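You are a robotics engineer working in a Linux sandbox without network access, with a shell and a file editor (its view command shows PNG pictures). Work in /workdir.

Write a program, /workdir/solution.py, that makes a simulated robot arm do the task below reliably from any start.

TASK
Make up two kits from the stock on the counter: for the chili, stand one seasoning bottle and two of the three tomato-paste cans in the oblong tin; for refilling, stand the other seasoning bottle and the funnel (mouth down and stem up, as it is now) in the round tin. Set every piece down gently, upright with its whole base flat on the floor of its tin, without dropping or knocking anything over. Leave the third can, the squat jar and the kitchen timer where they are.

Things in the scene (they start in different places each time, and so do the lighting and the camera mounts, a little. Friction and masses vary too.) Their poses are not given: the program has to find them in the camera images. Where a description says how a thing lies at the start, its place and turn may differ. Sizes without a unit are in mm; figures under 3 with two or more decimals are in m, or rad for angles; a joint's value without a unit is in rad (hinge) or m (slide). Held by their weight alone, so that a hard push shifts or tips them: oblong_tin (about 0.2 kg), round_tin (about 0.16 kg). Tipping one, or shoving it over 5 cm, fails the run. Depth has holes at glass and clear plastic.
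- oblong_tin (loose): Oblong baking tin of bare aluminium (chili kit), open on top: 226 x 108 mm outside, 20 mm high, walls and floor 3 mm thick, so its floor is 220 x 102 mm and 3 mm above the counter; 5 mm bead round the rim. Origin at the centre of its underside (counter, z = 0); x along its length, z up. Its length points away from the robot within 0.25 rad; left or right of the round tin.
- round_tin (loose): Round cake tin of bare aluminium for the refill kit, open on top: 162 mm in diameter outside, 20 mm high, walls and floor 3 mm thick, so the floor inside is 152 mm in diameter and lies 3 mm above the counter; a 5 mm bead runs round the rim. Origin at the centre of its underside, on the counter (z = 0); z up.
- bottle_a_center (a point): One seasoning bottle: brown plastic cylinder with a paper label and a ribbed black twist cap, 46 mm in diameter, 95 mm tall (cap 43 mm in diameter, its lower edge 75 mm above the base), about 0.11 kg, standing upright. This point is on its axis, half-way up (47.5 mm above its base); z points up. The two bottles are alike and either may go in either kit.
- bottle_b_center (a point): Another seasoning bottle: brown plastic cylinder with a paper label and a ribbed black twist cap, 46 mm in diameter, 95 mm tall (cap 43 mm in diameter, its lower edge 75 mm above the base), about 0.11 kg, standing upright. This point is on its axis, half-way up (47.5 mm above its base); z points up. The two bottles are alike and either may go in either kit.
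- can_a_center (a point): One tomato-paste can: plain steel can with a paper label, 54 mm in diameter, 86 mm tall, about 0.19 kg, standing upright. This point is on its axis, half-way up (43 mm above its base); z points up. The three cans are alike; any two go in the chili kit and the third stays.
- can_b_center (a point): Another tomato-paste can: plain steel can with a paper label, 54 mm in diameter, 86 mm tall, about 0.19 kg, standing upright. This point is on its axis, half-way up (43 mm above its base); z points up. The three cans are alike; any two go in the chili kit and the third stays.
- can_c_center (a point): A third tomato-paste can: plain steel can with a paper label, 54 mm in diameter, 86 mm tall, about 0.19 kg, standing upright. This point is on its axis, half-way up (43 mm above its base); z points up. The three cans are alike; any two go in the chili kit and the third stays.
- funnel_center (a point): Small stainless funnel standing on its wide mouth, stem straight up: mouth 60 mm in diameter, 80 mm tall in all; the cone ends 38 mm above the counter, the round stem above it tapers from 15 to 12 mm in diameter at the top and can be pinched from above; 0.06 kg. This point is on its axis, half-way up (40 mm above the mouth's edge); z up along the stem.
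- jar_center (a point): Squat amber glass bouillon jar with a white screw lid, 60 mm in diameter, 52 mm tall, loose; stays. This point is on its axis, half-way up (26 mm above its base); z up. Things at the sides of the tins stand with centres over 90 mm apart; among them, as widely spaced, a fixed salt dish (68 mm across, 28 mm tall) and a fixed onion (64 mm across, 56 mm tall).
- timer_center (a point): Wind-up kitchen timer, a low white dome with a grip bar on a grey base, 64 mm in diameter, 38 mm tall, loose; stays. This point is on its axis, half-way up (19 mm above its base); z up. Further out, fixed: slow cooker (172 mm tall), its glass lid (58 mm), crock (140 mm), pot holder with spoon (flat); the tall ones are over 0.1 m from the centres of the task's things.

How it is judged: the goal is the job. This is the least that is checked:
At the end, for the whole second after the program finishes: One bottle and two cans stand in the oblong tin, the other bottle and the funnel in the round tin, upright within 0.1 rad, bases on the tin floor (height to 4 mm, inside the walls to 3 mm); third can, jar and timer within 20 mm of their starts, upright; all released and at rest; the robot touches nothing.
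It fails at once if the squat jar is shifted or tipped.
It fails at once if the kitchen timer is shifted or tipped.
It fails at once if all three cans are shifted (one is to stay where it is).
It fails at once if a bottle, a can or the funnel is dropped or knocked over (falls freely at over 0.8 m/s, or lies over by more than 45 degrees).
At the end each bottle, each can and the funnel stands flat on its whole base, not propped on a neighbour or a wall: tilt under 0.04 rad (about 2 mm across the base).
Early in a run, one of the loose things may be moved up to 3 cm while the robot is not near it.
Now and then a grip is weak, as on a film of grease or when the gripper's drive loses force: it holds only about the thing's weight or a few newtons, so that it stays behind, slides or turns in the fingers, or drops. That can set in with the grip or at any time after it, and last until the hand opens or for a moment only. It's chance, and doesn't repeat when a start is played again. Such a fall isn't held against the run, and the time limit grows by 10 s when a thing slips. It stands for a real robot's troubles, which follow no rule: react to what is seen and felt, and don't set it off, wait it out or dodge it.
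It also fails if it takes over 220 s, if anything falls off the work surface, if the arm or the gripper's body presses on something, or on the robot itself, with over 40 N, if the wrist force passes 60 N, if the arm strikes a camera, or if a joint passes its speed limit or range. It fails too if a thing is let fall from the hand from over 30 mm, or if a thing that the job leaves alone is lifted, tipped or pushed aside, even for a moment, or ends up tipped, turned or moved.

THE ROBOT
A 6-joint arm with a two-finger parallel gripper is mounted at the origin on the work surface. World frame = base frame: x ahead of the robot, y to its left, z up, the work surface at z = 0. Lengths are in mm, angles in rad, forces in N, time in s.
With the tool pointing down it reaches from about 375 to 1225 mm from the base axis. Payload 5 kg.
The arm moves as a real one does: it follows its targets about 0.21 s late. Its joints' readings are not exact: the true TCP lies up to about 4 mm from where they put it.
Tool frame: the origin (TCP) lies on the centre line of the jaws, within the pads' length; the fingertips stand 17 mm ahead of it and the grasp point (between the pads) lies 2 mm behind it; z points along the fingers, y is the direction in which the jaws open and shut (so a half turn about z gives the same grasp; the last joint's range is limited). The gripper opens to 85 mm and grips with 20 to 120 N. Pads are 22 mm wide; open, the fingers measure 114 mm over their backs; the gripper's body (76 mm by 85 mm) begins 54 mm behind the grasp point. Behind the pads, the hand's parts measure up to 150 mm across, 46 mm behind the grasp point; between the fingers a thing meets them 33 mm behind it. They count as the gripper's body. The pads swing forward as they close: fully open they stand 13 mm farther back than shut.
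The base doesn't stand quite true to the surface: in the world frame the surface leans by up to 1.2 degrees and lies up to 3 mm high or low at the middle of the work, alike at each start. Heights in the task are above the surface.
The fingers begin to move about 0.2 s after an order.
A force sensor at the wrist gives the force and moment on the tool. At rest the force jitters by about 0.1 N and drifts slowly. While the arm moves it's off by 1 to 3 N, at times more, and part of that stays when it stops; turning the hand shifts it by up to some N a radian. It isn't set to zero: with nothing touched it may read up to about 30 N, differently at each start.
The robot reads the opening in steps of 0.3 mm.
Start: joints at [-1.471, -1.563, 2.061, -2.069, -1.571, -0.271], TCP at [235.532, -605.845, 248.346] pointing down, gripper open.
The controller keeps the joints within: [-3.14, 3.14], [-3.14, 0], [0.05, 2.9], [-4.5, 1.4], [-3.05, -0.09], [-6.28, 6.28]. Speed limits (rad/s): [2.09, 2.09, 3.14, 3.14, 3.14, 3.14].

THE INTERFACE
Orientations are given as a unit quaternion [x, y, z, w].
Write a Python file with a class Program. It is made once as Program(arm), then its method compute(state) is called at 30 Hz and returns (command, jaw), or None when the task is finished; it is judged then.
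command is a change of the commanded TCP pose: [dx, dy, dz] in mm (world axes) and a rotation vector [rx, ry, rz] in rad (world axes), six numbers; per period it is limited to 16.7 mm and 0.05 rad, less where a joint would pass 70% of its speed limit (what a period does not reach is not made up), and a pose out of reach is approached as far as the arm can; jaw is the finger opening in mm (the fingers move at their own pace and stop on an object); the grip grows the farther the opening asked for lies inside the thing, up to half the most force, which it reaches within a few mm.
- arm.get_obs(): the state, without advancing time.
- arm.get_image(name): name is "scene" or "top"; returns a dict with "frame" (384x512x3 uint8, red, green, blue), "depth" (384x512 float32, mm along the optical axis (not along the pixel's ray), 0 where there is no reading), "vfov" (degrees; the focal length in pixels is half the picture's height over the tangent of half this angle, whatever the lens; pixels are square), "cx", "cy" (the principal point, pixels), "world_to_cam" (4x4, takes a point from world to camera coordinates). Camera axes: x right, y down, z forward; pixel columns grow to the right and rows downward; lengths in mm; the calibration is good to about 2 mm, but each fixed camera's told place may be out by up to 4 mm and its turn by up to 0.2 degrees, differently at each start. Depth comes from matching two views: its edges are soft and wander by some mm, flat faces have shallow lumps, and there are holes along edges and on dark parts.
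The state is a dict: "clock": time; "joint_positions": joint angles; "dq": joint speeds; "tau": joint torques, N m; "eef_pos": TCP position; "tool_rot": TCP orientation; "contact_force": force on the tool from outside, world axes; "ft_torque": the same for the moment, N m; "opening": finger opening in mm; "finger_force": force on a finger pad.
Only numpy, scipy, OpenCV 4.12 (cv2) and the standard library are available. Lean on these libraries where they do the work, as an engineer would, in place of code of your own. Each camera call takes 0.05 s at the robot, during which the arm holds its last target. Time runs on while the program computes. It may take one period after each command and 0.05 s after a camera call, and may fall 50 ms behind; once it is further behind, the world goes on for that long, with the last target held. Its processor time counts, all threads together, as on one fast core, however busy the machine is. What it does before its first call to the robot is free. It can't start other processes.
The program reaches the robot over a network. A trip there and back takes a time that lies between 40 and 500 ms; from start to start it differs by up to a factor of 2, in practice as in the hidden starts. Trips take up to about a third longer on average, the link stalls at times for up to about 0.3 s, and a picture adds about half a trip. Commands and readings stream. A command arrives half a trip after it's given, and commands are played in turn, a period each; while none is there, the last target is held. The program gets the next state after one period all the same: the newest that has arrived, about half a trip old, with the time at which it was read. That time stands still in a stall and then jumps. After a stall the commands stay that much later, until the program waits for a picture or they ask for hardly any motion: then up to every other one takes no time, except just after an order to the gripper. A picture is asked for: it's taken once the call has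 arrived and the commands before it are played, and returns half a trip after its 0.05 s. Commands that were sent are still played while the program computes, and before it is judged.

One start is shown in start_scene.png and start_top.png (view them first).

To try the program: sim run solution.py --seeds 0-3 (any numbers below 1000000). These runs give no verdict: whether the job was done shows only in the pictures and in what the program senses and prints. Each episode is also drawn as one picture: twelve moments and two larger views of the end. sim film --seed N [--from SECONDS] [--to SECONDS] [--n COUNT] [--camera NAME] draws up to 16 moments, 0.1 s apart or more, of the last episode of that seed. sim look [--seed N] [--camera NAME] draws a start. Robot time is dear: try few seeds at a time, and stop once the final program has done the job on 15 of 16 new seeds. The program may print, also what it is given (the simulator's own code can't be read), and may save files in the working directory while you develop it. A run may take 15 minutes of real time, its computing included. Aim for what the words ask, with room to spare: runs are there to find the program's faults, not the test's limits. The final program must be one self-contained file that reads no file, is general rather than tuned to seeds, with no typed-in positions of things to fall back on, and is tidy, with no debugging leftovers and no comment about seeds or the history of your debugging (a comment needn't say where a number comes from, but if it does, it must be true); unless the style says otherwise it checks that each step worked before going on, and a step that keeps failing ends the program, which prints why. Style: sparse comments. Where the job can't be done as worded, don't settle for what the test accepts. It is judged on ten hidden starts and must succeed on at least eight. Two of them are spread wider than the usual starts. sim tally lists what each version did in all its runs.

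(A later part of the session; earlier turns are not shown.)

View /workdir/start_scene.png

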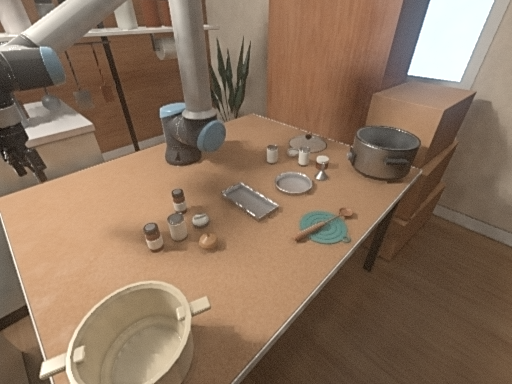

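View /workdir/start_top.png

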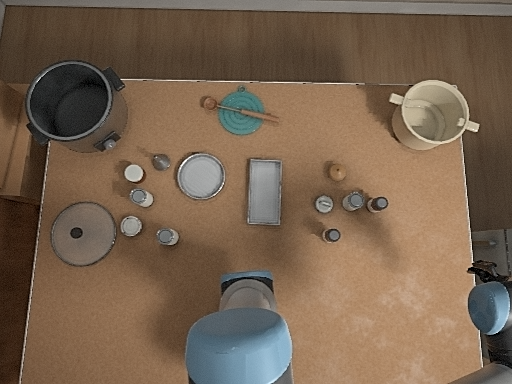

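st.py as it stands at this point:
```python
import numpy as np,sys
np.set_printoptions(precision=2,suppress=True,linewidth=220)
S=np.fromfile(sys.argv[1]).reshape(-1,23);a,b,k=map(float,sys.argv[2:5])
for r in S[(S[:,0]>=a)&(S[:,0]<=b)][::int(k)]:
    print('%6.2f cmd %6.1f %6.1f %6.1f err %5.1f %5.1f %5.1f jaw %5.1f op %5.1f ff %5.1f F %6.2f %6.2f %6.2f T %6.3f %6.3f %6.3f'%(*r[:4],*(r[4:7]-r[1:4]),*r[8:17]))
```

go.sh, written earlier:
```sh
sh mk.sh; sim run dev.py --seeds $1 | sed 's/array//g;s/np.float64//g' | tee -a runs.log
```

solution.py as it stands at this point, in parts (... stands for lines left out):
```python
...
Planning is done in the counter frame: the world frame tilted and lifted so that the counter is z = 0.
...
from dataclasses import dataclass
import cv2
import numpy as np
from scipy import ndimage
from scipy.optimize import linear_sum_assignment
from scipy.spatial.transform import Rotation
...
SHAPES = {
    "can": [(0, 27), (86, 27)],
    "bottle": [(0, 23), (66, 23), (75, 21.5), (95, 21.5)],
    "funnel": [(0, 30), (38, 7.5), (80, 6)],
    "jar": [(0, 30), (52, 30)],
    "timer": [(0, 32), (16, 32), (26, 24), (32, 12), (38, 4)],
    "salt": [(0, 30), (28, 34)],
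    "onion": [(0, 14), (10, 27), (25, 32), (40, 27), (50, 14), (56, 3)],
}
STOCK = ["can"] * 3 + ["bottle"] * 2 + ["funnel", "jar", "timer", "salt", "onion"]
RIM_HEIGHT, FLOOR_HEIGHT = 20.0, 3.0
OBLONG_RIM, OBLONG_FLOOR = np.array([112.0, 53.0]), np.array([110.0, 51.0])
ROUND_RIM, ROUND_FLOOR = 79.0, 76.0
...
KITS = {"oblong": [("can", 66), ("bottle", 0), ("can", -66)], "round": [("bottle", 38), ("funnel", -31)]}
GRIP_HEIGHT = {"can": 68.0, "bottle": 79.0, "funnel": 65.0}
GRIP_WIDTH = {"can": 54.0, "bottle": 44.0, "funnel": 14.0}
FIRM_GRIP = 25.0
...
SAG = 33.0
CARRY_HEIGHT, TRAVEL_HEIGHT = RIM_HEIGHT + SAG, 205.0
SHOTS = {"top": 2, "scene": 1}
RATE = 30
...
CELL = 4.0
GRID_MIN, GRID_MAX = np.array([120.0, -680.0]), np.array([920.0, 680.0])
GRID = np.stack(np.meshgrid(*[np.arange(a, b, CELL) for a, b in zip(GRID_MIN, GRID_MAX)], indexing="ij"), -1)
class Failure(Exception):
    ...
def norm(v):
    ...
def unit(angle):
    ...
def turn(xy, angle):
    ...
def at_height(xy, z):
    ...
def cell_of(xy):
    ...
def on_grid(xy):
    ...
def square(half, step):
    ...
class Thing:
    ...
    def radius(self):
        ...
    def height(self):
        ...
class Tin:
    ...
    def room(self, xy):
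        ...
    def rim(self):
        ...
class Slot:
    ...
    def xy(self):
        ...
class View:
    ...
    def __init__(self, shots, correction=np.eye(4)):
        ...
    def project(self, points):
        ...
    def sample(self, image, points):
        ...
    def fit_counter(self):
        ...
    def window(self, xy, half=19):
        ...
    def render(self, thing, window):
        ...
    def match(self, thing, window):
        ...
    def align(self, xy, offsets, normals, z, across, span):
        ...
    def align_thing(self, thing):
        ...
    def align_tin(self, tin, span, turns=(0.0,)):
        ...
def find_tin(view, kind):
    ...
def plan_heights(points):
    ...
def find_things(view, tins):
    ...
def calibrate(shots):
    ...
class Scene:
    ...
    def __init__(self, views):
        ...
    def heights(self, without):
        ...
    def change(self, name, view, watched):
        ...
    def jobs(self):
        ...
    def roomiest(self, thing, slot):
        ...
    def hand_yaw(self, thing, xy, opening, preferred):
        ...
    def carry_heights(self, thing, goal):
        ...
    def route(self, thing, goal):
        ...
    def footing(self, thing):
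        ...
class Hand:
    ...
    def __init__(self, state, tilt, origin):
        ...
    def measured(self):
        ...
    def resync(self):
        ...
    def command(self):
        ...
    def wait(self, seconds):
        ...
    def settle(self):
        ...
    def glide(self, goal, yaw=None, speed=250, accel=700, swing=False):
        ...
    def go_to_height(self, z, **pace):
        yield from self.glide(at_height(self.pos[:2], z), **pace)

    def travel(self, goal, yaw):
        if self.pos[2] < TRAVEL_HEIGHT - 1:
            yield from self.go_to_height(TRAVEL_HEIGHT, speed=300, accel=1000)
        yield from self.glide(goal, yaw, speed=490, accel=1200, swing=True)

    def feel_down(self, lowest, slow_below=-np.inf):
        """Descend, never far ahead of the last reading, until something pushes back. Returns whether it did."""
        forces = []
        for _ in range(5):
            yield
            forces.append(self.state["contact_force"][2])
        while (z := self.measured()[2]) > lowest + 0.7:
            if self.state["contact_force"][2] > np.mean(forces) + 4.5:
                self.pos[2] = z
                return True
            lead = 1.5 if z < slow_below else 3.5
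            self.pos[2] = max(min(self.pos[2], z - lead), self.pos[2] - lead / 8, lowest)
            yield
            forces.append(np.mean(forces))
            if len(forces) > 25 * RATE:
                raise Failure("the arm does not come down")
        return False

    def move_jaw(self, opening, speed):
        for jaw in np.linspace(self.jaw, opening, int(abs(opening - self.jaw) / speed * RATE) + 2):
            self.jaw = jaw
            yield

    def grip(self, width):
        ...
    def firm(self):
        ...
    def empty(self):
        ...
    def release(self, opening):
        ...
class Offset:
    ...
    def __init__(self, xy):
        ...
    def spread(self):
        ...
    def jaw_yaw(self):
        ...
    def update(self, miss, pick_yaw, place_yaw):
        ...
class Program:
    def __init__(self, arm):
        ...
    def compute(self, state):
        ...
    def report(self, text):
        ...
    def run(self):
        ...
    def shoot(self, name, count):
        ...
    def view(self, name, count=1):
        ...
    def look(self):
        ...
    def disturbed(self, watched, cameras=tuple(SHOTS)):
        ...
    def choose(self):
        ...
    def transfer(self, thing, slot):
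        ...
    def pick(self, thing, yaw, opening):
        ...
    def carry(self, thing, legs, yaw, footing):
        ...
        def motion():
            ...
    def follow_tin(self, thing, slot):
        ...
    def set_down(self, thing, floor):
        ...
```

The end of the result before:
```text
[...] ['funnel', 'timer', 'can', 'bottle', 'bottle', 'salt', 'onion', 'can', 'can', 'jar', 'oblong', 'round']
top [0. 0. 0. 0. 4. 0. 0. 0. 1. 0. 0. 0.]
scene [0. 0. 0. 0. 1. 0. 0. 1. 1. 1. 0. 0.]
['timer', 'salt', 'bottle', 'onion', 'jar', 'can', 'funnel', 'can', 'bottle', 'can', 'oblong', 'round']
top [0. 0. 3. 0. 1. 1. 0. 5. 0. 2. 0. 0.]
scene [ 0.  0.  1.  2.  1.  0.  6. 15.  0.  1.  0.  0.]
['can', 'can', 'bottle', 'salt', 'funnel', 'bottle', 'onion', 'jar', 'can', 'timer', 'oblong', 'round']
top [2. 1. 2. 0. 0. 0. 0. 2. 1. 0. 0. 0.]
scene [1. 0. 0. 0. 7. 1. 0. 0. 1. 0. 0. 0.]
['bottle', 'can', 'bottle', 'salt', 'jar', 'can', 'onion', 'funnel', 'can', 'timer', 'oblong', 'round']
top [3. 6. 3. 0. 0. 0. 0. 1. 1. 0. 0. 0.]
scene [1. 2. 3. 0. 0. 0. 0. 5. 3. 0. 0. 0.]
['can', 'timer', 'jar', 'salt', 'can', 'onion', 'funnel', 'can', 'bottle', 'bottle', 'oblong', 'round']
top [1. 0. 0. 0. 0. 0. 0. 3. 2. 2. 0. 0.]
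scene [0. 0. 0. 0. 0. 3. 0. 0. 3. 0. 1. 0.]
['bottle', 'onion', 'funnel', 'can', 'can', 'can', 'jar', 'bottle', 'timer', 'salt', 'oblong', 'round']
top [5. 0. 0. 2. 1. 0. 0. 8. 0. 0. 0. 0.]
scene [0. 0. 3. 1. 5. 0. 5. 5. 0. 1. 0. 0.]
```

```bash
cd /workdir; python3 - <<'E'
s=open('work.py').read()
s=s.replace('''    def feel_down(self, lowest, slow_below=-np.inf):
        """Descend, never far ahead of the last reading, until something pushes back. Returns whether it did."""
        forces = []
        for _ in range(5):
            yield
            forces.append(self.state["contact_force"][2])
        while (z := self.measured()[2]) > lowest + 0.7:
            if self.state["contact_force"][2] > np.mean(forces) + 4.5:
                self.pos[2] = z
                return True
            lead = 1.5 if z < slow_below else 3.5
            self.pos[2] = max(min(self.pos[2], z - lead), self.pos[2] - lead / 8, lowest)
            yield
            forces.append(np.mean(forces))
            if len(forces) > 25 * RATE:
                raise Failure("the arm does not come down")
        return False
''','''    def feel_down(self, lowest, slow_below=-np.inf):
        """Descend, never far ahead of the last reading, until something pushes back. Returns whether it did."""
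        loaded, rest = not self.empty(), 0.0
        for _ in range(5):
            yield
            rest += self.state["contact_force"][2] / 5
        for _ in range(25 * RATE):
            z = self.measured()[2]
            if self.state["contact_force"][2] > rest + 4.5:
                self.pos[2] = z
                return True
            if z < lowest + 0.7 or (loaded and self.empty()):
                return False
            lead = 1.5 if z < slow_below else 3.5
            self.pos[2] = max(min(self.pos[2], z - lead), self.pos[2] - lead / 8, lowest)
            yield
        raise Failure("the arm does not come down")
''')
open('work.py','w').write(s)
E
time sh go.sh 0-3
```

```text
seed 0: stopped at 155.14 s: the program stopped with an error, or used up its computing time (155.14 s, 4.2 s of it while the program computed)
  peaks (forces smoothed over 0.04 s; joint_speed as a share of its limit): {'wrist_N': 30.01, 'joint_speed': 0.34}
  printed:
    Traceback (most recent call last):
      File "/workdir/dev.py", line 764, in compute
        if r is None: pickle.dump(s.log, open(s.fn, 'wb'))
                      ~~~~~~~~~~~^^^^^^^^^^^^^^^^^^^^^^^^^
    OSError: [Errno 27] File too large
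    /workdir/data/r1799217991_6147.pkl
       can [ 381.7 -226.6] [ 512.1 -104.9] [(([ 512.1, -104.9]), (53.0))] yaw 4.71 4.71 22.0 22.0 [-0.4 -0.2] [('c', 5), ('c', 6), ('b', 6), ('s', 5), ('f', 4), ('b', 5), ('o', 8), ('j', 6), ('c', 6), ('t', 5)]
       change onion [6.7 6.7]
       change bottle [ 3.1 53.1]
      9.1 s  the bottle has moved
       moved [('bottle', ([ 423.3, -383.7]), 16)] [(0.0), (0.0)] [] 10
       can [ 381.6 -226.8] [ 512.1 -104.9] [(([ 512.1, -104.9]), (53.0))] yaw 4.71 4.71 22.0 22.0 [-0.4 -0.2] [('c', 5), ('c', 5), ('b', 6), ('s', 5), ('f', 4), ('b', 5), ('o', 8), ('j', 6), ('c', 6), ('t', 5)]
       change can [2.6 7.3]
       change bottle [3.2 9. ]
       grip 52.772 59.57577288150787 24.0333
       change oblong [0.]
       touch True 0.8 63.24203968048096 33.9917
       moved [('can', ([ 510.8, -101.9]), 180)] [(0.0), (0.0)] [([-1.3,  3. ])] 10
     39.1 s  can set down in the oblong tin, 3 mm off its mark
       bottle [ 500.3 -294. ] [ 576.5 -114.5] [(([ 568., -152.]), (53.0)), (([ 576.5, -114.5]), (53.0))] yaw 3.14 4.28 22.0 22.0 [-0.4 -2.9] [('c', 5), ('b', 6), ('s', 5), ('f', 3), ('b', 5), ('c', 6), ('o', 8), ('j', 6), ('c', 6), ('t', 4)]
       change can [2.5 3.8]
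       change salt [1.9 3.2]
       grip 41.74999999999999 58.55553673580289 49.725
       change oblong [0.]
       touch True 0.8 61.23955434188247 59.6
       moved [('bottle', ([ 573.4, -114.6]), 64)] [(0.0), (0.0)] [([-3.1, -0.1])] 10
     64.5 s  bottle set down in the oblong tin, 3 mm off its mark
       can [613.2 288.8] [ 641.9 -121.7] [(([ 641.9, -121.7]), (53.0))] yaw 5.17 5.08 22.0 22.0 [ 2.2 -2.7] [('c', 6), ('b', 5), ('s', 4), ('f', 3), ('c', 7), ('o', 8), ('j', 6), ('b', 7), ('c', 6), ('t', 4)]
       change can [1.6 2.1]
       change bottle [4.9 5. ]
       grip 52.772 61.678969860076904 77.025
       change oblong [0.]
       touch True 8.1 67.98217177391052 86.025
       moved [('salt', ([439.2, 428.9]), 5), ('can', ([ 641.2, -120. ]), 68)] [(0.0), (0.0)] [([-0.7,  1.7])] 10
     91.0 s  can set down in the oblong tin, 2 mm off its mark
       funnel [487.7 510.4] [477.  157.5] [(([648., 328.]), (53.0)), (([477. , 157.5]), (53.0))] yaw 6.10 6.10 22.0 22.0 [ 3.  -3.3] [('c', 5), ('b', 6), ('s', 5), ('f', 3), ('c', 7), ('o', 8), ('j', 6), ('b', 9), ('c', 7), ('t', 5)]
       change bottle [3.2 4.2]
       change can [2.4 6.4]
       grip 11.356 58.512200118857436 104.6417
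       change round [0.]
       touch True -0.1 59.26546386064729 116.3833
       moved [('funnel', ([481., 158.]), 174), ('timer', ([ 647.2, -272.6]), 5)] [(0.0), (0.0)] [([4. , 0.5])] 10
    122.7 s  funnel set down in the round tin, 4 mm off its mark
       bottle [ 423.2 -383.4] [547. 158.] [(([ 744., -136.]), (73.0)), (([547., 158.]), (53.0))] yaw 5.94 4.72 22.0 22.0 [ 1.2 -2.9] [('c', 5), ('b', 5), ('s', 5), ('f', 5), ('c', 7), ('o', 8), ('j', 5), ('b', 9), ('t', 4), ('c', 7)]
       change funnel [3.2 3.3]
       change can [5.4 7. ]
       grip 41.74999999999999 58.34324952447787 134.6417
       change round [0.9]
       touch True 0.3 61.44794126856141 148.4333
       moved [('bottle', ([544. , 155.8]), 63)] [(0.0), (0.0)] [([-3. , -2.2])] 10
    154.3 s  bottle set down in the round tin, 4 mm off its mark
    154.3 s  both kits are made up
seed 1: stopped at 157.27 s: the program stopped with an error, or used up its computing time (157.27 s, 3.67 s of it while the program computed)
  peaks (forces smoothed over 0.04 s; joint_speed as a share of its limit): {'wrist_N': 21.94, 'joint_speed': 0.36}
  printed:
    Traceback (most recent call last):
      File "/workdir/dev.py", line 764, in compute
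        if r is None: pickle.dump(s.log, open(s.fn, 'wb'))
                      ~~~~~~~~~~~^^^^^^^^^^^^^^^^^^^^^^^^^
    OSError: [Errno 27] File too large
    /workdir/data/r1799217991_6146.pkl
       can [ 409.7 -174. ] [ 548.6 -203.7] [(([ 548.6, -203.7]), (53.0))] yaw 4.71 4.71 22.0 22.0 [0.2 0.5] [('b', 6), ('c', 5), ('b', 7), ('s', 6), ('j', 5), ('c', 6), ('o', 10), ('f', 4), ('c', 5), ('t', 4)]
       change can [2.6 5.1]
       change bottle [ 2.6 40.3]
      9.4 s  the bottle has moved
       moved [('bottle', ([413.2, 217.3]), 21)] [(0.0), (0.0)] [] 10
       can [ 409.5 -174.2] [ 548.6 -203.7] [(([ 548.6, -203.7]), (53.0))] yaw 4.71 4.71 22.0 22.0 [0.2 0.5] [('b', 7), ('c', 4), ('b', 7), ('s', 5), ('j', 4), ('c', 5), ('o', 9), ('f', 4), ('c', 6), ('t', 3)]
       change can [2.4 3.6]
       change bottle [ 4.  10.6]
       grip 52.772 59.443520307540894 25.1833
       change oblong [0.]
       touch True 0.8 63.015267848968506 34.5333
       moved [('can', ([ 546.8, -197.4]), 139)] [(0.0), (0.0)] [([-1.8,  6.4])] 10
     39.2 s  can set down in the oblong tin, 7 mm off its mark
       bottle [ 341.2 -349.7] [468.   34.5] [(([468. ,  34.5]), (53.0))] yaw 3.14 3.14 22.0 22.0 [ 0.2 -5.2] [('b', 5), ('b', 7), ('s', 6), ('j', 5), ('c', 6), ('o', 10), ('c', 5), ('f', 4), ('c', 7), ('t', 4)]
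       change can [4.2 4.8]
       change bottle [4.5 5. ]
       grip 42.751999999999995 58.62382963299751 50.3333
       change round [1.]
       touch True -0.4 61.58284369390458 61.425
       moved [('bottle', ([463.9,  29.6]), 195)] [(0.0), (0.0)] [([-4.1, -4.9])] 10
     66.9 s  bottle set down in the round tin, 6 mm off its mark
       funnel [574.6 291.4] [398.   34.5] [(([392.,  56.]), (53.0)), (([398. ,  34.5]), (53.0))] yaw 5.50 4.97 22.0 22.0 [ 3.8 -5.2] [('b', 8), ('s', 6), ('j', 5), ('c', 6), ('b', 6), ('o', 10), ('c', 5), ('f', 4), ('c', 7), ('t', 4)]
       change jar [ 5.1 15. ]
       change jar [2.7 8.3]
       grip 11.69 59.01364982128143 80.2583
       change round [0.]
       touch True 0.3 59.09071180969477 91.25
       moved [('funnel', ([402.5,  32.4]), 61)] [(0.0), (0.0)] [([ 4.5, -2.1])] 10
     96.8 s  funnel set down in the round tin, 5 mm off its mark
       can [459.8 346.4] [ 679.4 -185.3] [(([ 679.4, -185.3]), (53.0))] yaw 3.46 3.46 22.0 22.0 [ 3.  -3.1] [('f', 5), ('b', 7), ('s', 6), ('j', 5), ('c', 6), ('b', 7), ('o', 10), ('c', 6), ('c', 6), ('t', 4)]
       change jar [3.1 3.3]
       change funnel [1.5 2.7]
       grip 52.772 60.25015354156494 110.1833
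       change oblong [0.6]
       touch True 1.9 62.81766057014465 121.7583
       moved [('can', ([ 683.5, -188.5]), 136)] [(0.0), (0.0)] [([ 4.2, -3.2])] 10
    126.7 s  can set down in the oblong tin, 5 mm off its mark
       bottle [413.  217.3] [ 615.  -194.5] [(([600., 104.]), (53.0)), (([ 615. , -194.5]), (53.0))] yaw 3.46 4.51 22.0 22.0 [ 1.7 -3.6] [('f', 6), ('b', 6), ('s', 5), ('j', 4), ('b', 6), ('o', 10), ('c', 6), ('c', 6), ('t', 3), ('c', 7)]
       change jar [ 9.  10.7]
       change bottle [5.4 7.7]
       grip 42.751999999999995 58.09542968636379 139.8083
       change oblong [0.3]
       touch True 2.0 61.48497029207647 151.4917
       moved [('bottle', ([ 608.5, -192.3]), 62), ('can', ([ 675.3, -180. ]), 12)] [(0.0), (0.0)] [([-6.5,  2.2])] 10
    156.2 s  bottle set down in the oblong tin, 7 mm off its mark
    156.2 s  both kits are made up
seed 2: ran (154.91 s, 4.07 s of it while the program computed)
  peaks (forces smoothed over 0.04 s; joint_speed as a share of its limit): {'wrist_N': 27.71, 'joint_speed': 0.35}
  printed:
    /workdir/data/r1799217991_6149.pkl
       can [ 518.2 -156. ] [356.5  65.8] [(([356.5,  65.8]), (53.0))] yaw 4.71 4.71 22.0 22.0 [-1.2 -0.5] [('f', 3), ('t', 4), ('c', 6), ('b', 5), ('b', 6), ('s', 7), ('o', 7), ('c', 5), ('c', 5), ('j', 6)]
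       change can [ 2.7 82.3]
      3.7 s  the can has moved
       moved [('can', ([ 527.5, -129.7]), 28)] [(0.0), (0.0)] [] 10
       can [ 527.5 -129.7] [488.5  63.2] [(([488.5,  63.2]), (53.0))] yaw 4.71 4.71 22.0 22.0 [-1.2 -0.5] [('t', 3), ('f', 3), ('c', 5), ('b', 5), ('b', 6), ('s', 6), ('o', 7), ('c', 9), ('c', 6), ('j', 6)]
       change can [3.6 6.6]
       change bottle [2.  2.4]
       grip 52.772 60.2212393283844 18.4083
       change oblong [0.9]
       touch True -0.1 63.394185304641724 27.8417
       moved [('can', ([487.6,  63.4]), 174)] [(0.0), (0.0)] [([-0.9,  0.3])] 10
     33.5 s  can set down in the oblong tin, 1 mm off its mark
       can [ 570.  -338.7] [356.5  65.8] [(([356.5,  65.8]), (53.0))] yaw 3.14 3.14 22.0 22.0 [-1.2 -0.7] [('t', 4), ('f', 4), ('c', 6), ('b', 6), ('b', 6), ('s', 7), ('o', 7), ('c', 6), ('c', 4), ('j', 6)]
       change jar [3.4 6.8]
       change funnel [2.5 9.7]
       grip 52.772 61.1117148399353 44.6083
       change oblong [0.5]
       touch True -1.3 62.85005450248718 55.8167
       moved [('can', ([354.2,  66.2]), 133)] [(0.0), (0.0)] [([-2.3,  0.4])] 10
     61.7 s  can set down in the oblong tin, 2 mm off its mark
       bottle [461.2 352.9] [ 719.5 -195.5] [(([536., 328.]), (53.0)), (([ 719.5, -195.5]), (53.0))] yaw 4.01 4.01 22.0 22.0 [ 0.8 -0.7] [('c', 6), ('f', 4), ('t', 4), ('c', 5), ('b', 6), ('b', 6), ('o', 6), ('c', 6), ('s', 6), ('j', 5)]
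       change funnel [4.5 5. ]
       change can [2.  3.9]
       grip 42.083999999999996 58.82399241439998 74.4167
       change round [0.]
       touch True 2.6 61.444317240966484 86.5167
       moved [('bottle', ([ 718.4, -194.6]), 319)] [(0.0), (0.0)] [([-1.1,  0.9])] 10
     91.5 s  bottle set down in the round tin, 1 mm off its mark
       bottle [471.8 267.5] [420.5  64.5] [(([424., 136.]), (133.0)), (([420.5,  64.5]), (53.0))] yaw 5.58 4.88 22.0 22.0 [ 0.8 -0.7] [('c', 8), ('t', 4), ('f', 3), ('c', 6), ('b', 6), ('s', 6), ('o', 6), ('c', 6), ('j', 5), ('b', 6)]
       change can [6.  6.3]
       change can [1.7 1.9]
       grip 42.418 58.67144417949021 104.0
       change oblong [0.]
       touch True 0.8 61.283026880118996 116.5583
       moved [('bottle', ([420.4,  65.2]), 66)] [(0.0), (0.0)] [([-0.1,  0.7])] 10
    122.2 s  bottle set down in the oblong tin, 1 mm off its mark
       funnel [406.5 218.7] [ 650.5 -195.5] [(([552., 136.]), (53.0)), (([ 650.5, -195.5]), (53.0))] yaw 6.19 5.15 22.0 22.0 [ 0.9 -1. ] [('c', 6), ('t', 4), ('f', 4), ('b', 8), ('c', 5), ('s', 6), ('o', 7), ('c', 7), ('j', 5), ('b', 6)]
       change can [2.4 4.3]
       change timer [5.3 7.3]
       grip 11.69 58.897357787936926 135.35
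       change round [0.]
       touch True 2.0 58.997120037674904 147.1083
       moved [('funnel', ([ 651.8, -196.7]), 67)] [(0.0), (0.0)] [([ 1.3, -1.2])] 10
    152.2 s  funnel set down in the round tin, 2 mm off its mark
    152.2 s  both kits are made up
seed 3: stopped at 165.26 s: the program stopped with an error, or used up its computing time (165.26 s, 3.62 s of it while the program computed)
  peaks (forces smoothed over 0.04 s; joint_speed as a share of its limit): {'wrist_N': 19.96, 'joint_speed': 0.36}
  printed:
    Traceback (most recent call last):
      File "/workdir/dev.py", line 764, in compute
        if r is None: pickle.dump(s.log, open(s.fn, 'wb'))
                      ~~~~~~~~~~~^^^^^^^^^^^^^^^^^^^^^^^^^
    OSError: [Errno 27] File too large
    /workdir/data/r1799217991_6148.pkl
       can [627.4 145.1] [524.4  51.7] [(([524.4,  51.7]), (53.0))] yaw 4.45 4.45 22.0 22.0 [ 1.  -1.1] [('t', 3), ('s', 7), ('b', 8), ('o', 8), ('j', 4), ('c', 5), ('f', 3), ('c', 5), ('b', 5), ('c', 8)]
       change can [5. 5.]
       change bottle [10.  88.6]
     10.5 s  the bottle has moved
       moved [('bottle', ([ 570.3, -265.1]), 19)] [(0.0), (0.0)] [] 10
       can [627.3 145.1] [524.4  51.7] [(([524.4,  51.7]), (53.0))] yaw 4.45 4.45 22.0 22.0 [ 1.  -1.1] [('t', 4), ('s', 7), ('b', 8), ('o', 8), ('j', 5), ('c', 5), ('b', 6), ('f', 3), ('c', 5), ('c', 8)]
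       change funnel [6.3 8. ]
       change bottle [1.7 3.7]
       grip 52.772 60.62871336936951 28.4833
       change oblong [0.]
       touch True -0.0 63.05516481399536 38.0917
       moved [('salt', ([ 415.5, -376.9]), 4), ('can', ([524.4,  48.7]), 141)] [(0.0), (0.0)] [([ 0., -3.])] 10
     43.7 s  can set down in the oblong tin, 3 mm off its mark
       bottle [ 570.2 -264.9] [ 685. -100.] [(([ 685., -100.]), (53.0))] yaw 6.02 6.02 22.0 22.0 [1.6 1.4] [('t', 4), ('s', 7), ('b', 6), ('o', 8), ('j', 5), ('c', 7), ('c', 5), ('b', 5), ('f', 4), ('c', 6)]
       change onion [ 7.4 12.5]
       change funnel [6.1 6.6]
       grip 41.082 58.48138894478325 56.7417
       change round [0.]
       touch True 1.4 60.19256375890109 66.3167
       moved [('bottle', ([ 681.3, -101.1]), 198)] [(0.0), (0.0)] [([-3.7, -1.1])] 10
     72.5 s  bottle set down in the round tin, 4 mm off its mark
       bottle [440.2 298.1] [460.   63.5] [(([460. ,  63.5]), (53.0))] yaw 3.49 4.19 22.0 21.540659228538015 [4.4 0.6] [('t', 4), ('s', 5), ('b', 8), ('o', 7), ('j', 5), ('c', 6), ('c', 5), ('f', 3), ('c', 5), ('b', 6)]
       change bottle [8.3 9.1]
       change onion [3.1 3.3]
       grip 41.416000000000004 58.08930423343554 86.0583
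       change oblong [0.]
       touch True 0.0 59.95372090721503 96.9833
       moved [('bottle', ([457.9,  64.5]), 68)] [(0.0), (0.0)] [([-2.1,  1. ])] 10
    102.7 s  bottle set down in the oblong tin, 2 mm off its mark
       can [580.6 224.7] [393.6  77.3] [(([408., 136.]), (53.0)), (([393.6,  77.3]), (53.0))] yaw 5.65 4.86 22.0 22.0 [5.1 0.9] [('t', 4), ('s', 6), ('b', 7), ('o', 7), ('j', 5), ('c', 7), ('c', 6), ('f', 4), ('c', 5), ('b', 7)]
       change onion [4.4 6.7]
       change bottle [1.7 1.9]
       grip 52.772 61.36553764343262 116.0417
       change oblong [0.]
       touch True -0.5 63.691534996032715 127.3417
       moved [('can', ([398. ,  76.4]), 61)] [(0.0), (0.0)] [([ 4.4, -0.9])] 10
    133.1 s  can set down in the oblong tin, 5 mm off its mark
       funnel [570.1 333.2] [ 615.5 -100. ] [(([600., 104.]), (53.0)), (([ 615.5, -100. ]), (53.0))] yaw 6.13 5.08 22.0 22.0 [3.9 2.3] [('t', 4), ('c', 6), ('s', 7), ('b', 7), ('o', 7), ('j', 4), ('c', 7), ('c', 6), ('f', 4), ('b', 6)]
       change timer [3.8 5.5]
       change can [5.7 7.8]
       grip 11.356 58.59307061880827 146.5833
       change round [0.]
       touch True -0.7 59.16824217885733 159.0
       moved [('funnel', ([ 615.9, -100.6]), 66)] [(0.0), (0.0)] [([ 0.4, -0.6])] 10
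    164.1 s  funnel set down in the round tin, 1 mm off its mark
    164.1 s  both kits are made up
seed 0 drawn, picture: /workdir/pics/film_12_0.png
seed 1 drawn, picture: /workdir/pics/film_12_1.png
seed 2 drawn, picture: /workdir/pics/film_12_2.png
seed 3 drawn, picture: /workdir/pics/film_12_3.png
4 run

real	3m14.482s
user	0m0.051s
sys	0m0.016s
```

View /workdir/pics/film_12_1.png

```bash
cd /workdir; ls -la data | tail -12; python3 st.py data/*6147.pkl.st 76 88 6; echo; python3 st.py data/*6146.pkl.st 143 154 8
```

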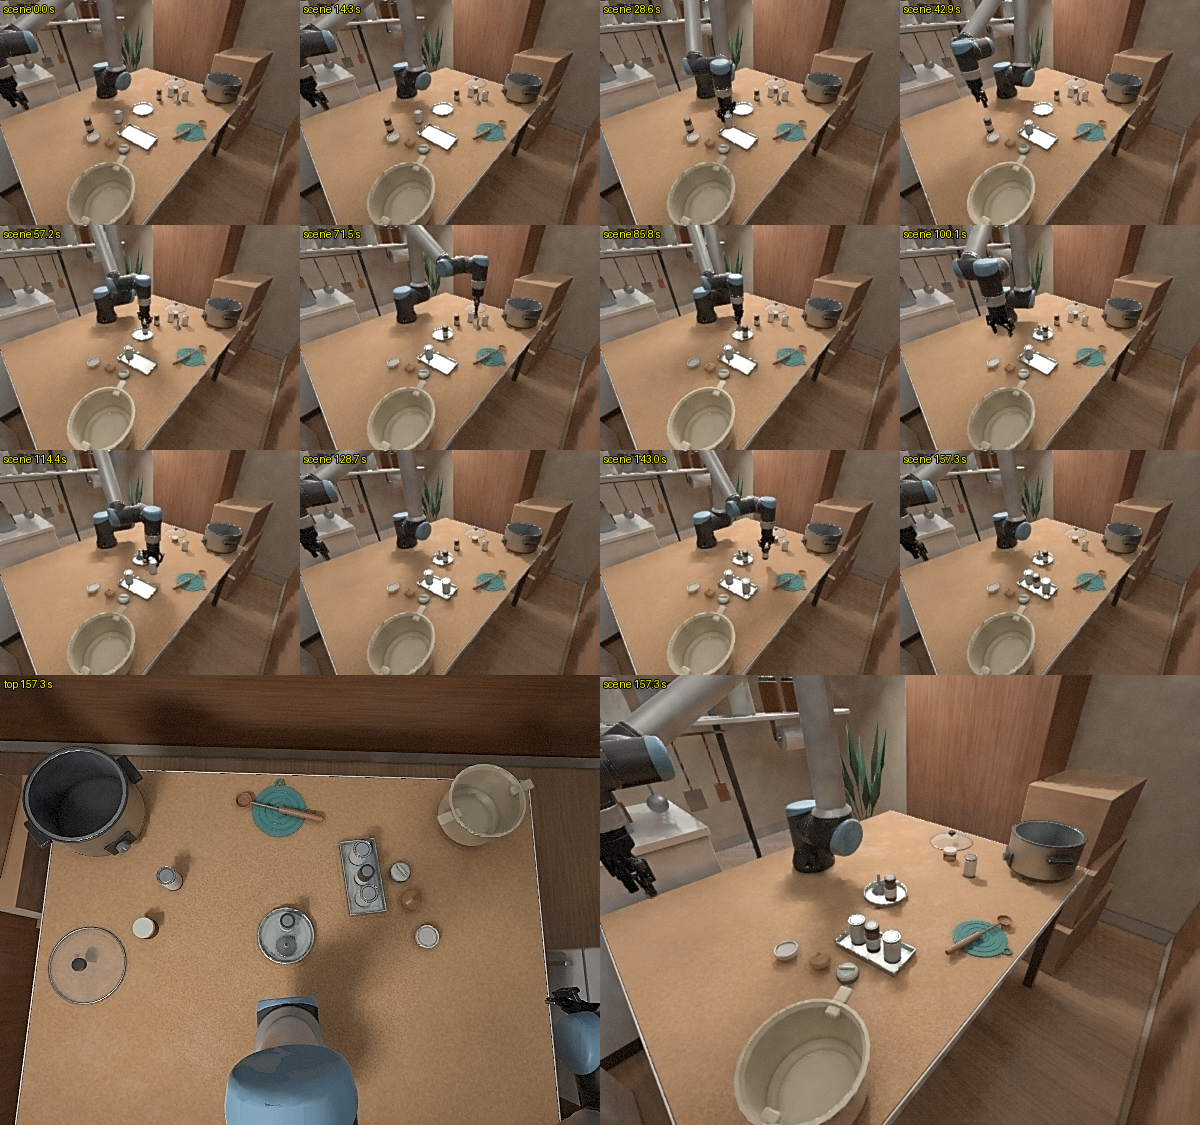

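```text
-rw-r--r-- 1 agent agent  9787963 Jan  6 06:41 r1799217675_3315.pkl
-rw-r--r-- 1 agent agent   130456 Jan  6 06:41 r1799217675_3315.pkl.st
-rw-r--r-- 1 agent agent 33525614 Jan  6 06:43 r1799217675_3316.pkl
-rw-r--r-- 1 agent agent   419336 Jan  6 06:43 r1799217675_3316.pkl.st
-rw-r--r-- 1 agent agent 67108864 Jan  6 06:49 r1799217991_6146.pkl
-rw-r--r-- 1 agent agent   752744 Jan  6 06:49 r1799217991_6146.pkl.st
-rw-r--r-- 1 agent agent 67108864 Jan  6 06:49 r1799217991_6147.pkl
-rw-r--r-- 1 agent agent   751640 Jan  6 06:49 r1799217991_6147.pkl.st
-rw-r--r-- 1 agent agent 67108864 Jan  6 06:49 r1799217991_6148.pkl
-rw-r--r-- 1 agent agent   794696 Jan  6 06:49 r1799217991_6148.pkl.st
-rw-r--r-- 1 agent agent 66940752 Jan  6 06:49 r1799217991_6149.pkl
-rw-r--r-- 1 agent agent   743912 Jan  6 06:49 r1799217991_6149.pkl.st
 76.03 cmd  615.3  286.1   68.0 err   0.0  -0.0   0.0 jaw  59.0 op  67.1 ff   0.0 F  -5.07  -0.05  -8.58 T -0.094  0.170  0.054
 76.22 cmd  615.3  286.1   68.0 err   0.0   0.0   0.0 jaw  55.1 op  63.1 ff   0.0 F  -5.14  -0.12  -8.71 T -0.094  0.177  0.053
 76.43 cmd  615.3  286.1   68.0 err  -0.0   0.0  -0.0 jaw  51.2 op  59.1 ff   0.0 F  -5.10   0.12  -8.56 T -0.094  0.166  0.047
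 76.62 cmd  615.3  286.1   68.0 err   0.1   0.1   0.1 jaw  48.0 op  55.4 ff   0.0 F  -5.27   0.26  -8.33 T -0.048  0.176  0.049
 76.81 cmd  615.3  286.1   68.0 err   0.2   0.1   0.4 jaw  48.0 op  52.8 ff  51.6 F  -7.65  -0.37  -1.85 T -0.100  0.842  0.065
 77.03 cmd  615.3  286.1   68.2 err   0.3   0.1   0.2 jaw  48.0 op  52.8 ff  61.7 F  -7.26  -0.26  -1.84 T -0.057  0.777  0.058
 77.22 cmd  615.3  286.1   76.8 err   0.3   0.1  -8.4 jaw  48.0 op  52.8 ff  61.7 F  -7.25  -0.05  -1.87 T -0.057  0.780  0.056
 77.41 cmd  615.3  286.1   93.0 err  -0.1  -0.0 -24.1 jaw  48.0 op  52.8 ff  62.9 F  -5.22  -0.13 -10.77 T -0.097  0.193  0.050
 77.60 cmd  615.3  286.1  109.8 err  -0.1  -0.1 -34.0 jaw  48.0 op  52.8 ff  62.9 F  -5.80   0.03 -10.94 T -0.098  0.177  0.051
 77.82 cmd  615.3  286.1  120.2 err  -0.1  -0.0 -28.8 jaw  48.0 op  52.8 ff  62.9 F  -4.98  -0.44 -10.76 T -0.097  0.171  0.050
 78.03 cmd  615.3  286.1  121.0 err  -0.0   0.0 -12.7 jaw  48.0 op  52.8 ff  62.9 F  -5.42  -1.00  -9.73 T -0.099  0.185  0.053
 78.19 cmd  615.7  280.3  121.0 err  -0.4   5.9  -4.4 jaw  48.0 op  52.8 ff  62.9 F  -5.04  -0.11 -10.22 T -0.095  0.170  0.050
 78.40 cmd  616.9  263.9  121.0 err  -1.6  21.7  -0.9 jaw  48.0 op  52.8 ff  62.9 F  -4.97   0.28 -10.23 T -0.050  0.167  0.046
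 78.62 cmd  618.6  238.7  121.0 err  -2.9  39.6  -0.2 jaw  48.0 op  52.8 ff  62.9 F  -5.20  -0.16 -10.20 T -0.036  0.176  0.045
 78.83 cmd  620.9  206.4  121.0 err  -3.9  55.1  -0.1 jaw  48.0 op  52.8 ff  62.9 F  -4.38   0.50  -9.59 T -0.028  0.167  0.052
 78.88 cmd  623.5  168.8  121.0 err  -6.2  88.5  -0.2 jaw  48.0 op  52.8 ff  62.9 F  -4.54   0.52  -9.95 T -0.020  0.175  0.056
 79.23 cmd  626.4  127.6  121.0 err  -6.3  90.5  -0.1 jaw  48.0 op  52.8 ff  62.9 F  -4.91  -0.26 -10.29 T -0.191  0.169  0.052
 79.42 cmd  629.4   84.5  121.0 err  -8.4 120.3  -0.1 jaw  48.0 op  52.8 ff  62.9 F  -4.12   0.06 -10.29 T  0.045  0.175  0.049
 79.61 cmd  632.4   41.3  121.0 err  -9.3 135.2  -0.1 jaw  48.0 op  52.8 ff  62.9 F  -5.13   0.55 -10.74 T -0.035  0.182  0.050
 79.83 cmd  635.3   -0.4  121.0 err  -9.0 134.4  -0.1 jaw  48.0 op  52.8 ff  62.9 F  -4.91  -0.69 -10.03 T -0.070  0.171  0.045
 80.03 cmd  638.0  -38.7  121.0 err  -8.6 130.3  -0.1 jaw  48.0 op  52.8 ff  62.9 F  -5.02   0.63 -10.51 T -0.086  0.162  0.050
 80.23 cmd  640.4  -72.0  121.0 err  -7.8 118.9  -0.1 jaw  48.0 op  52.8 ff  62.9 F  -4.27  -0.34 -10.58 T -0.111  0.180  0.054
 80.42 cmd  642.2  -98.5  121.0 err  -6.9 105.5  -0.1 jaw  48.0 op  52.1 ff  67.2 F  -4.36  -0.37 -10.58 T -0.104  0.163  0.045
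 80.62 cmd  643.5 -116.5  121.0 err  -5.6  84.9  -0.2 jaw  48.0 op  52.1 ff  67.2 F  -5.57   0.14  -9.87 T -0.117  0.166  0.049
 80.83 cmd  644.0 -124.2  121.0 err  -3.7  57.4  -0.1 jaw  48.0 op  52.1 ff  67.2 F  -4.76   0.70 -10.65 T -0.133  0.175  0.053
 81.03 cmd  644.0 -124.4  120.7 err  -2.0  30.5   0.2 jaw  48.0 op  52.1 ff  67.2 F  -4.73  -0.54 -11.36 T -0.140  0.163  0.052
 81.67 cmd  644.0 -124.4  111.2 err  -0.1   0.4   9.7 jaw  48.0 op  52.1 ff  67.2 F  -5.35   0.72  -9.86 T -0.085  0.178  0.055
 81.88 cmd  644.0 -124.4  107.0 err  -0.1   0.1  11.9 jaw  48.0 op  52.1 ff  67.2 F  -4.88   0.46 -10.69 T -0.082  0.169  0.047
 82.06 cmd  644.0 -124.4  107.0 err  -0.0   0.0   7.7 jaw  48.0 op  52.1 ff  67.2 F  -5.00  -0.43 -10.42 T -0.098  0.170  0.052
 82.27 cmd  644.0 -124.4  107.0 err  -0.1   0.1   1.6 jaw  48.0 op  52.1 ff  67.2 F  -4.44   0.53 -10.51 T -0.084  0.168  0.049
 82.47 cmd  644.0 -124.4  107.0 err  -0.1   0.1   0.1 jaw  48.0 op  52.1 ff  67.2 F  -4.82   0.01  -9.98 T -0.084  0.172  0.052
 82.67 cmd  644.0 -124.4  104.8 err  -0.1   0.1   2.1 jaw  48.0 op  52.1 ff  67.2 F  -4.55   0.27 -10.02 T -0.088  0.162  0.047
 82.88 cmd  644.0 -124.4  103.0 err  -0.1   0.0   3.5 jaw  48.0 op  52.1 ff  67.2 F  -4.84   0.13  -9.80 T -0.088  0.167  0.046
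 83.08 cmd  644.0 -124.4  101.2 err  -0.1   0.1   3.5 jaw  48.0 op  52.1 ff  67.2 F  -4.88   0.42 -10.38 T -0.091  0.168  0.049
 83.28 cmd  644.0 -124.4   99.5 err  -0.1   0.1   3.5 jaw  48.0 op  52.1 ff  67.2 F  -4.49   0.18 -10.48 T -0.082  0.161  0.050
 83.47 cmd  644.0 -124.4   97.8 err  -0.1   0.1   3.5 jaw  48.0 op  52.1 ff  67.2 F  -4.99   0.83 -10.27 T -0.079  0.170  0.048
 83.67 cmd  644.0 -124.4   96.1 err  -0.1   0.1   3.5 jaw  48.0 op  52.1 ff  67.2 F  -4.80   0.46 -10.15 T -0.081  0.174  0.050
 83.85 cmd  644.0 -124.4   94.5 err  -0.1   0.0   3.5 jaw  48.0 op  52.1 ff  67.2 F  -4.86   0.53 -10.54 T -0.087  0.169  0.050
 84.08 cmd  644.0 -124.4   92.6 err  -0.1   0.1   3.5 jaw  48.0 op  52.1 ff  67.2 F  -4.81   0.66 -10.29 T -0.076  0.172  0.051
 84.28 cmd  644.0 -124.4   90.7 err  -0.1   0.1   3.5 jaw  48.0 op  52.1 ff  67.2 F  -4.79   0.26 -10.41 T -0.083  0.166  0.044
 84.47 cmd  644.0 -124.4   89.1 err  -0.1   0.1   3.5 jaw  48.0 op  52.1 ff  67.2 F  -5.04   0.24 -10.17 T -0.076  0.164  0.048
 84.67 cmd  644.0 -124.4   87.4 err  -0.1   0.0   3.3 jaw  48.0 op  52.1 ff  67.2 F  -4.53   0.36 -10.61 T -0.092  0.171  0.049
 84.88 cmd  644.0 -124.4   85.5 err  -0.1   0.1   3.5 jaw  48.0 op  52.1 ff  67.2 F  -4.81   0.19 -10.07 T -0.091  0.163  0.046
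 85.06 cmd  644.0 -124.4   84.0 err  -0.1   0.1   3.5 jaw  48.0 op  52.1 ff  67.2 F  -4.70  -0.19 -10.02 T -0.100  0.166  0.052
 85.26 cmd  644.0 -124.4   82.3 err  -0.1   0.0   3.5 jaw  48.0 op  52.1 ff  67.2 F  -5.12   0.55 -10.81 T -0.088  0.169  0.046
 85.48 cmd  644.0 -124.4   80.3 err  -0.1   0.1   3.5 jaw  48.0 op  52.1 ff  67.2 F  -4.84   0.13 -10.52 T -0.094  0.166  0.047
 85.68 cmd  644.0 -124.4   78.6 err  -0.1   0.1   3.5 jaw  48.0 op  52.1 ff  67.2 F  -4.93   0.30 -10.37 T -0.089  0.174  0.050
 85.87 cmd  644.0 -124.4   76.9 err  -0.1   0.1   3.5 jaw  48.0 op  52.1 ff  67.2 F  -4.96   0.39 -10.67 T -0.094  0.171  0.051
 86.08 cmd  644.0 -124.4   79.1 err   0.2  -0.1  -0.1 jaw  48.0 op  52.1 ff  68.4 F  -7.11   1.23   0.54 T  0.123  0.666  0.057
 86.14 cmd  644.0 -124.4   79.1 err   0.5  -0.3  -0.3 jaw  48.0 op  52.1 ff  69.2 F  -8.44   1.76   8.29 T  0.346  1.076  0.060
 86.47 cmd  644.0 -124.4   79.1 err   0.5  -0.3  -0.1 jaw  53.2 op  52.1 ff  68.0 F  -3.96  -0.20  -5.49 T -0.312 -0.170  0.048
 86.68 cmd  644.0 -124.4   79.1 err   0.1  -0.0  -0.0 jaw  61.0 op  52.1 ff  67.9 F  -4.32   0.15  -8.56 T -0.153 -0.002  0.044
 86.88 cmd  644.0 -124.4   79.1 err   0.0  -0.0  -0.0 jaw  68.8 op  52.1 ff  67.8 F  -4.47   0.28  -8.88 T -0.122  0.036  0.049
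 87.08 cmd  644.0 -124.4   79.1 err  -0.0  -0.0  -0.0 jaw  74.0 op  58.8 ff   0.0 F  -4.96   0.49  -8.71 T -0.084  0.174  0.047
 87.28 cmd  644.0 -124.4   79.1 err   0.0   0.0   0.0 jaw  74.0 op  66.1 ff   0.0 F  -4.88   0.54  -8.57 T -0.083  0.176  0.048
 87.48 cmd  644.0 -124.4   80.5 err   0.0   0.0  -1.3 jaw  74.0 op  73.8 ff   0.0 F  -4.84   0.56  -8.56 T -0.083  0.176  0.047
 87.67 cmd  644.0 -124.4   95.8 err   0.0  -0.0 -16.7 jaw  74.0 op  74.1 ff   0.0 F  -4.90   0.27  -8.54 T -0.084  0.165  0.045
 87.88 cmd  644.0 -124.4  114.1 err  -0.1   0.0 -33.3 jaw  74.0 op  74.1 ff   0.0 F  -5.10  -0.04  -8.91 T -0.088  0.168  0.054

143.00 cmd  602.2   90.5  132.0 err  -5.5  13.0  -0.0 jaw  38.0 op  42.4 ff  60.9 F   3.18  -1.35  -2.85 T -0.047 -0.037  0.009
143.27 cmd  603.7   58.9  132.0 err  -2.6  39.2  -0.1 jaw  38.0 op  42.4 ff  60.9 F   2.62  -0.78  -3.60 T  0.054  0.020  0.007
143.55 cmd  606.1   12.5  132.0 err  -3.4  65.8  -0.1 jaw  38.0 op  42.4 ff  60.9 F   3.00   0.66  -3.37 T  0.068  0.033  0.008
143.81 cmd  608.8  -41.8  132.0 err  -4.1  85.8  -0.1 jaw  38.0 op  42.4 ff  60.9 F   3.25  -0.22  -4.32 T  0.044  0.027  0.006
144.07 cmd  611.6  -97.0  132.0 err  -4.4  94.0  -0.1 jaw  38.0 op  42.4 ff  60.9 F   3.59  -1.35  -3.39 T -0.056  0.027  0.006
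144.34 cmd  614.0 -146.1  132.0 err  -4.1  89.8  -0.1 jaw  38.0 op  42.4 ff  60.9 F   2.38  -0.13  -3.12 T  0.006  0.030  0.011
144.59 cmd  615.8 -182.0  132.0 err  -3.4  76.0  -0.1 jaw  38.0 op  42.4 ff  60.9 F   1.49  -2.37  -3.47 T -0.031  0.029  0.001
144.88 cmd  616.6 -197.9  132.0 err  -1.8  41.8  -0.1 jaw  38.0 op  42.4 ff  60.9 F   3.09  -1.47  -3.29 T -0.061  0.016 -0.002
145.50 cmd  616.7 -198.1  129.4 err  -0.1   0.8   2.5 jaw  38.0 op  42.4 ff  60.9 F   2.44  -1.11  -2.67 T -0.019  0.019  0.013
145.76 cmd  616.7 -198.1  118.0 err  -0.1   0.2  13.6 jaw  38.0 op  42.4 ff  60.9 F   2.56  -1.28  -2.22 T -0.001  0.026  0.008
146.02 cmd  616.7 -198.1  118.0 err  -0.0   0.1   6.4 jaw  38.0 op  42.4 ff  60.9 F   2.74  -1.50  -3.07 T -0.013  0.015 -0.001
146.29 cmd  616.7 -198.1  118.0 err  -0.2   0.1   0.6 jaw  38.0 op  42.4 ff  60.9 F   2.82  -1.28  -2.72 T -0.009  0.015  0.003
146.57 cmd  616.7 -198.1  116.2 err  -0.1   0.1   1.7 jaw  38.0 op  42.4 ff  60.9 F   2.29  -0.89  -2.98 T -0.004  0.021  0.005
146.82 cmd  616.7 -198.1  114.0 err  -0.1   0.1   3.5 jaw  38.0 op  42.4 ff  60.9 F   2.87  -1.29  -2.64 T -0.007  0.017  0.011
147.09 cmd  616.7 -198.1  111.6 err  -0.1   0.1   3.5 jaw  38.0 op  42.4 ff  60.9 F   2.79  -1.25  -2.68 T -0.010  0.021  0.007
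147.35 cmd  616.7 -198.1  109.5 err  -0.1   0.1   3.5 jaw  38.0 op  42.4 ff  60.9 F   2.76  -1.31  -2.98 T -0.010  0.018 -0.002
147.62 cmd  616.7 -198.1  107.3 err  -0.1   0.1   3.5 jaw  38.0 op  42.4 ff  60.9 F   2.76  -1.30  -2.82 T -0.009  0.022  0.002
147.89 cmd  616.7 -198.1  105.5 err  -0.1   0.1   3.2 jaw  38.0 op  42.4 ff  60.9 F   2.19  -0.83  -3.29 T -0.008  0.031  0.005
148.15 cmd  616.7 -198.1  103.2 err  -0.1   0.1   3.5 jaw  38.0 op  42.4 ff  60.9 F   2.58  -1.19  -2.60 T -0.005  0.017  0.009
148.43 cmd  616.7 -198.1  100.9 err  -0.1   0.1   3.5 jaw  38.0 op  42.4 ff  60.9 F   2.59  -1.25  -3.02 T -0.006  0.026  0.002
148.69 cmd  616.7 -198.1   99.1 err  -0.1   0.1   3.4 jaw  38.0 op  42.4 ff  60.9 F   2.52  -1.11  -2.83 T -0.006  0.025  0.006
148.97 cmd  616.7 -198.1   96.8 err  -0.1   0.1   3.5 jaw  38.0 op  42.4 ff  60.9 F   2.40  -1.10  -2.75 T -0.005  0.023  0.004
149.22 cmd  616.7 -198.1   94.7 err  -0.1   0.1   3.5 jaw  38.0 op  42.4 ff  60.9 F   2.51  -1.17  -3.02 T -0.007  0.021  0.003
149.50 cmd  616.7 -198.1   92.5 err  -0.1   0.1   3.5 jaw  38.0 op  42.4 ff  60.9 F   2.55  -1.41  -2.73 T -0.002  0.019  0.006
149.76 cmd  616.7 -198.1   90.5 err  -0.1   0.1   3.5 jaw  38.0 op  42.4 ff  60.9 F   2.47  -1.03  -3.19 T -0.014  0.018 -0.005
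150.00 cmd  616.7 -198.1   88.6 err  -0.1   0.1   3.5 jaw  38.0 op  42.4 ff  60.9 F   2.45  -1.65  -3.37 T -0.007  0.017  0.003
150.26 cmd  616.7 -198.1   86.4 err  -0.1   0.1   3.5 jaw  38.0 op  42.4 ff  60.9 F   2.33  -0.98  -3.12 T -0.008  0.027  0.010
150.54 cmd  616.7 -198.1   85.7 err  -0.1   0.1   2.1 jaw  38.0 op  42.4 ff  60.9 F   2.73  -0.77  -2.72 T -0.011  0.015  0.002
150.81 cmd  616.7 -198.1   84.6 err  -0.1   0.1   1.4 jaw  38.0 op  42.4 ff  60.9 F   2.72  -1.11  -2.94 T -0.011  0.020  0.005
151.10 cmd  616.7 -198.1   83.9 err  -0.1   0.1   1.5 jaw  38.0 op  42.4 ff  60.9 F   2.69  -0.87  -2.44 T -0.004  0.019  0.002
151.36 cmd  616.7 -198.1   82.8 err  -0.1   0.1   1.5 jaw  38.0 op  42.4 ff  60.9 F   3.17  -1.32  -2.92 T -0.011  0.016  0.010
151.62 cmd  616.7 -198.1   84.0 err   0.3  -0.1  -0.1 jaw  38.0 op  42.4 ff  62.4 F   0.03   1.71  10.93 T  0.821  0.864  0.013
151.88 cmd  616.7 -198.1   84.0 err   0.3  -0.2  -0.0 jaw  41.9 op  42.4 ff  61.7 F   1.10  -0.30   4.23 T  0.213  0.492  0.005
152.16 cmd  616.7 -198.1   84.0 err   0.1  -0.0   0.0 jaw  52.3 op  42.4 ff  61.1 F   2.94  -1.56  -1.12 T -0.195 -0.003  0.012
152.43 cmd  616.7 -198.1   84.0 err  -0.1   0.1  -0.1 jaw  62.7 op  45.4 ff   1.3 F   2.63  -0.99  -3.04 T -0.002  0.027  0.006
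152.70 cmd  616.7 -198.1   84.0 err  -0.0   0.0   0.0 jaw  64.0 op  56.1 ff   0.0 F   2.65  -0.83  -1.96 T -0.002  0.034  0.002
152.96 cmd  616.7 -198.1   87.0 err  -0.0   0.0  -2.9 jaw  64.0 op  64.1 ff   0.0 F   2.67  -1.22  -1.99 T -0.003  0.032  0.003
153.23 cmd  616.7 -198.1  110.6 err  -0.1   0.1 -26.4 jaw  64.0 op  64.1 ff   0.0 F   2.67  -0.85  -2.02 T -0.003  0.031  0.001
153.48 cmd  616.7 -198.1  124.5 err  -0.1   0.0 -31.3 jaw  64.0 op  64.1 ff   0.0 F   2.41  -1.21  -2.08 T -0.005  0.029  0.006
153.76 cmd  616.7 -198.1  155.9 err   0.1  -0.0 -40.7 jaw  64.0 op  64.1 ff   0.0 F   3.34  -0.63  -1.30 T -0.004  0.029  0.005
154.00 cmd  616.7 -198.1  197.3 err  -0.1   0.1 -68.0 jaw  64.0 op  64.1 ff   0.0 F   2.60  -1.57  -2.87 T -0.003  0.029  0.004
```

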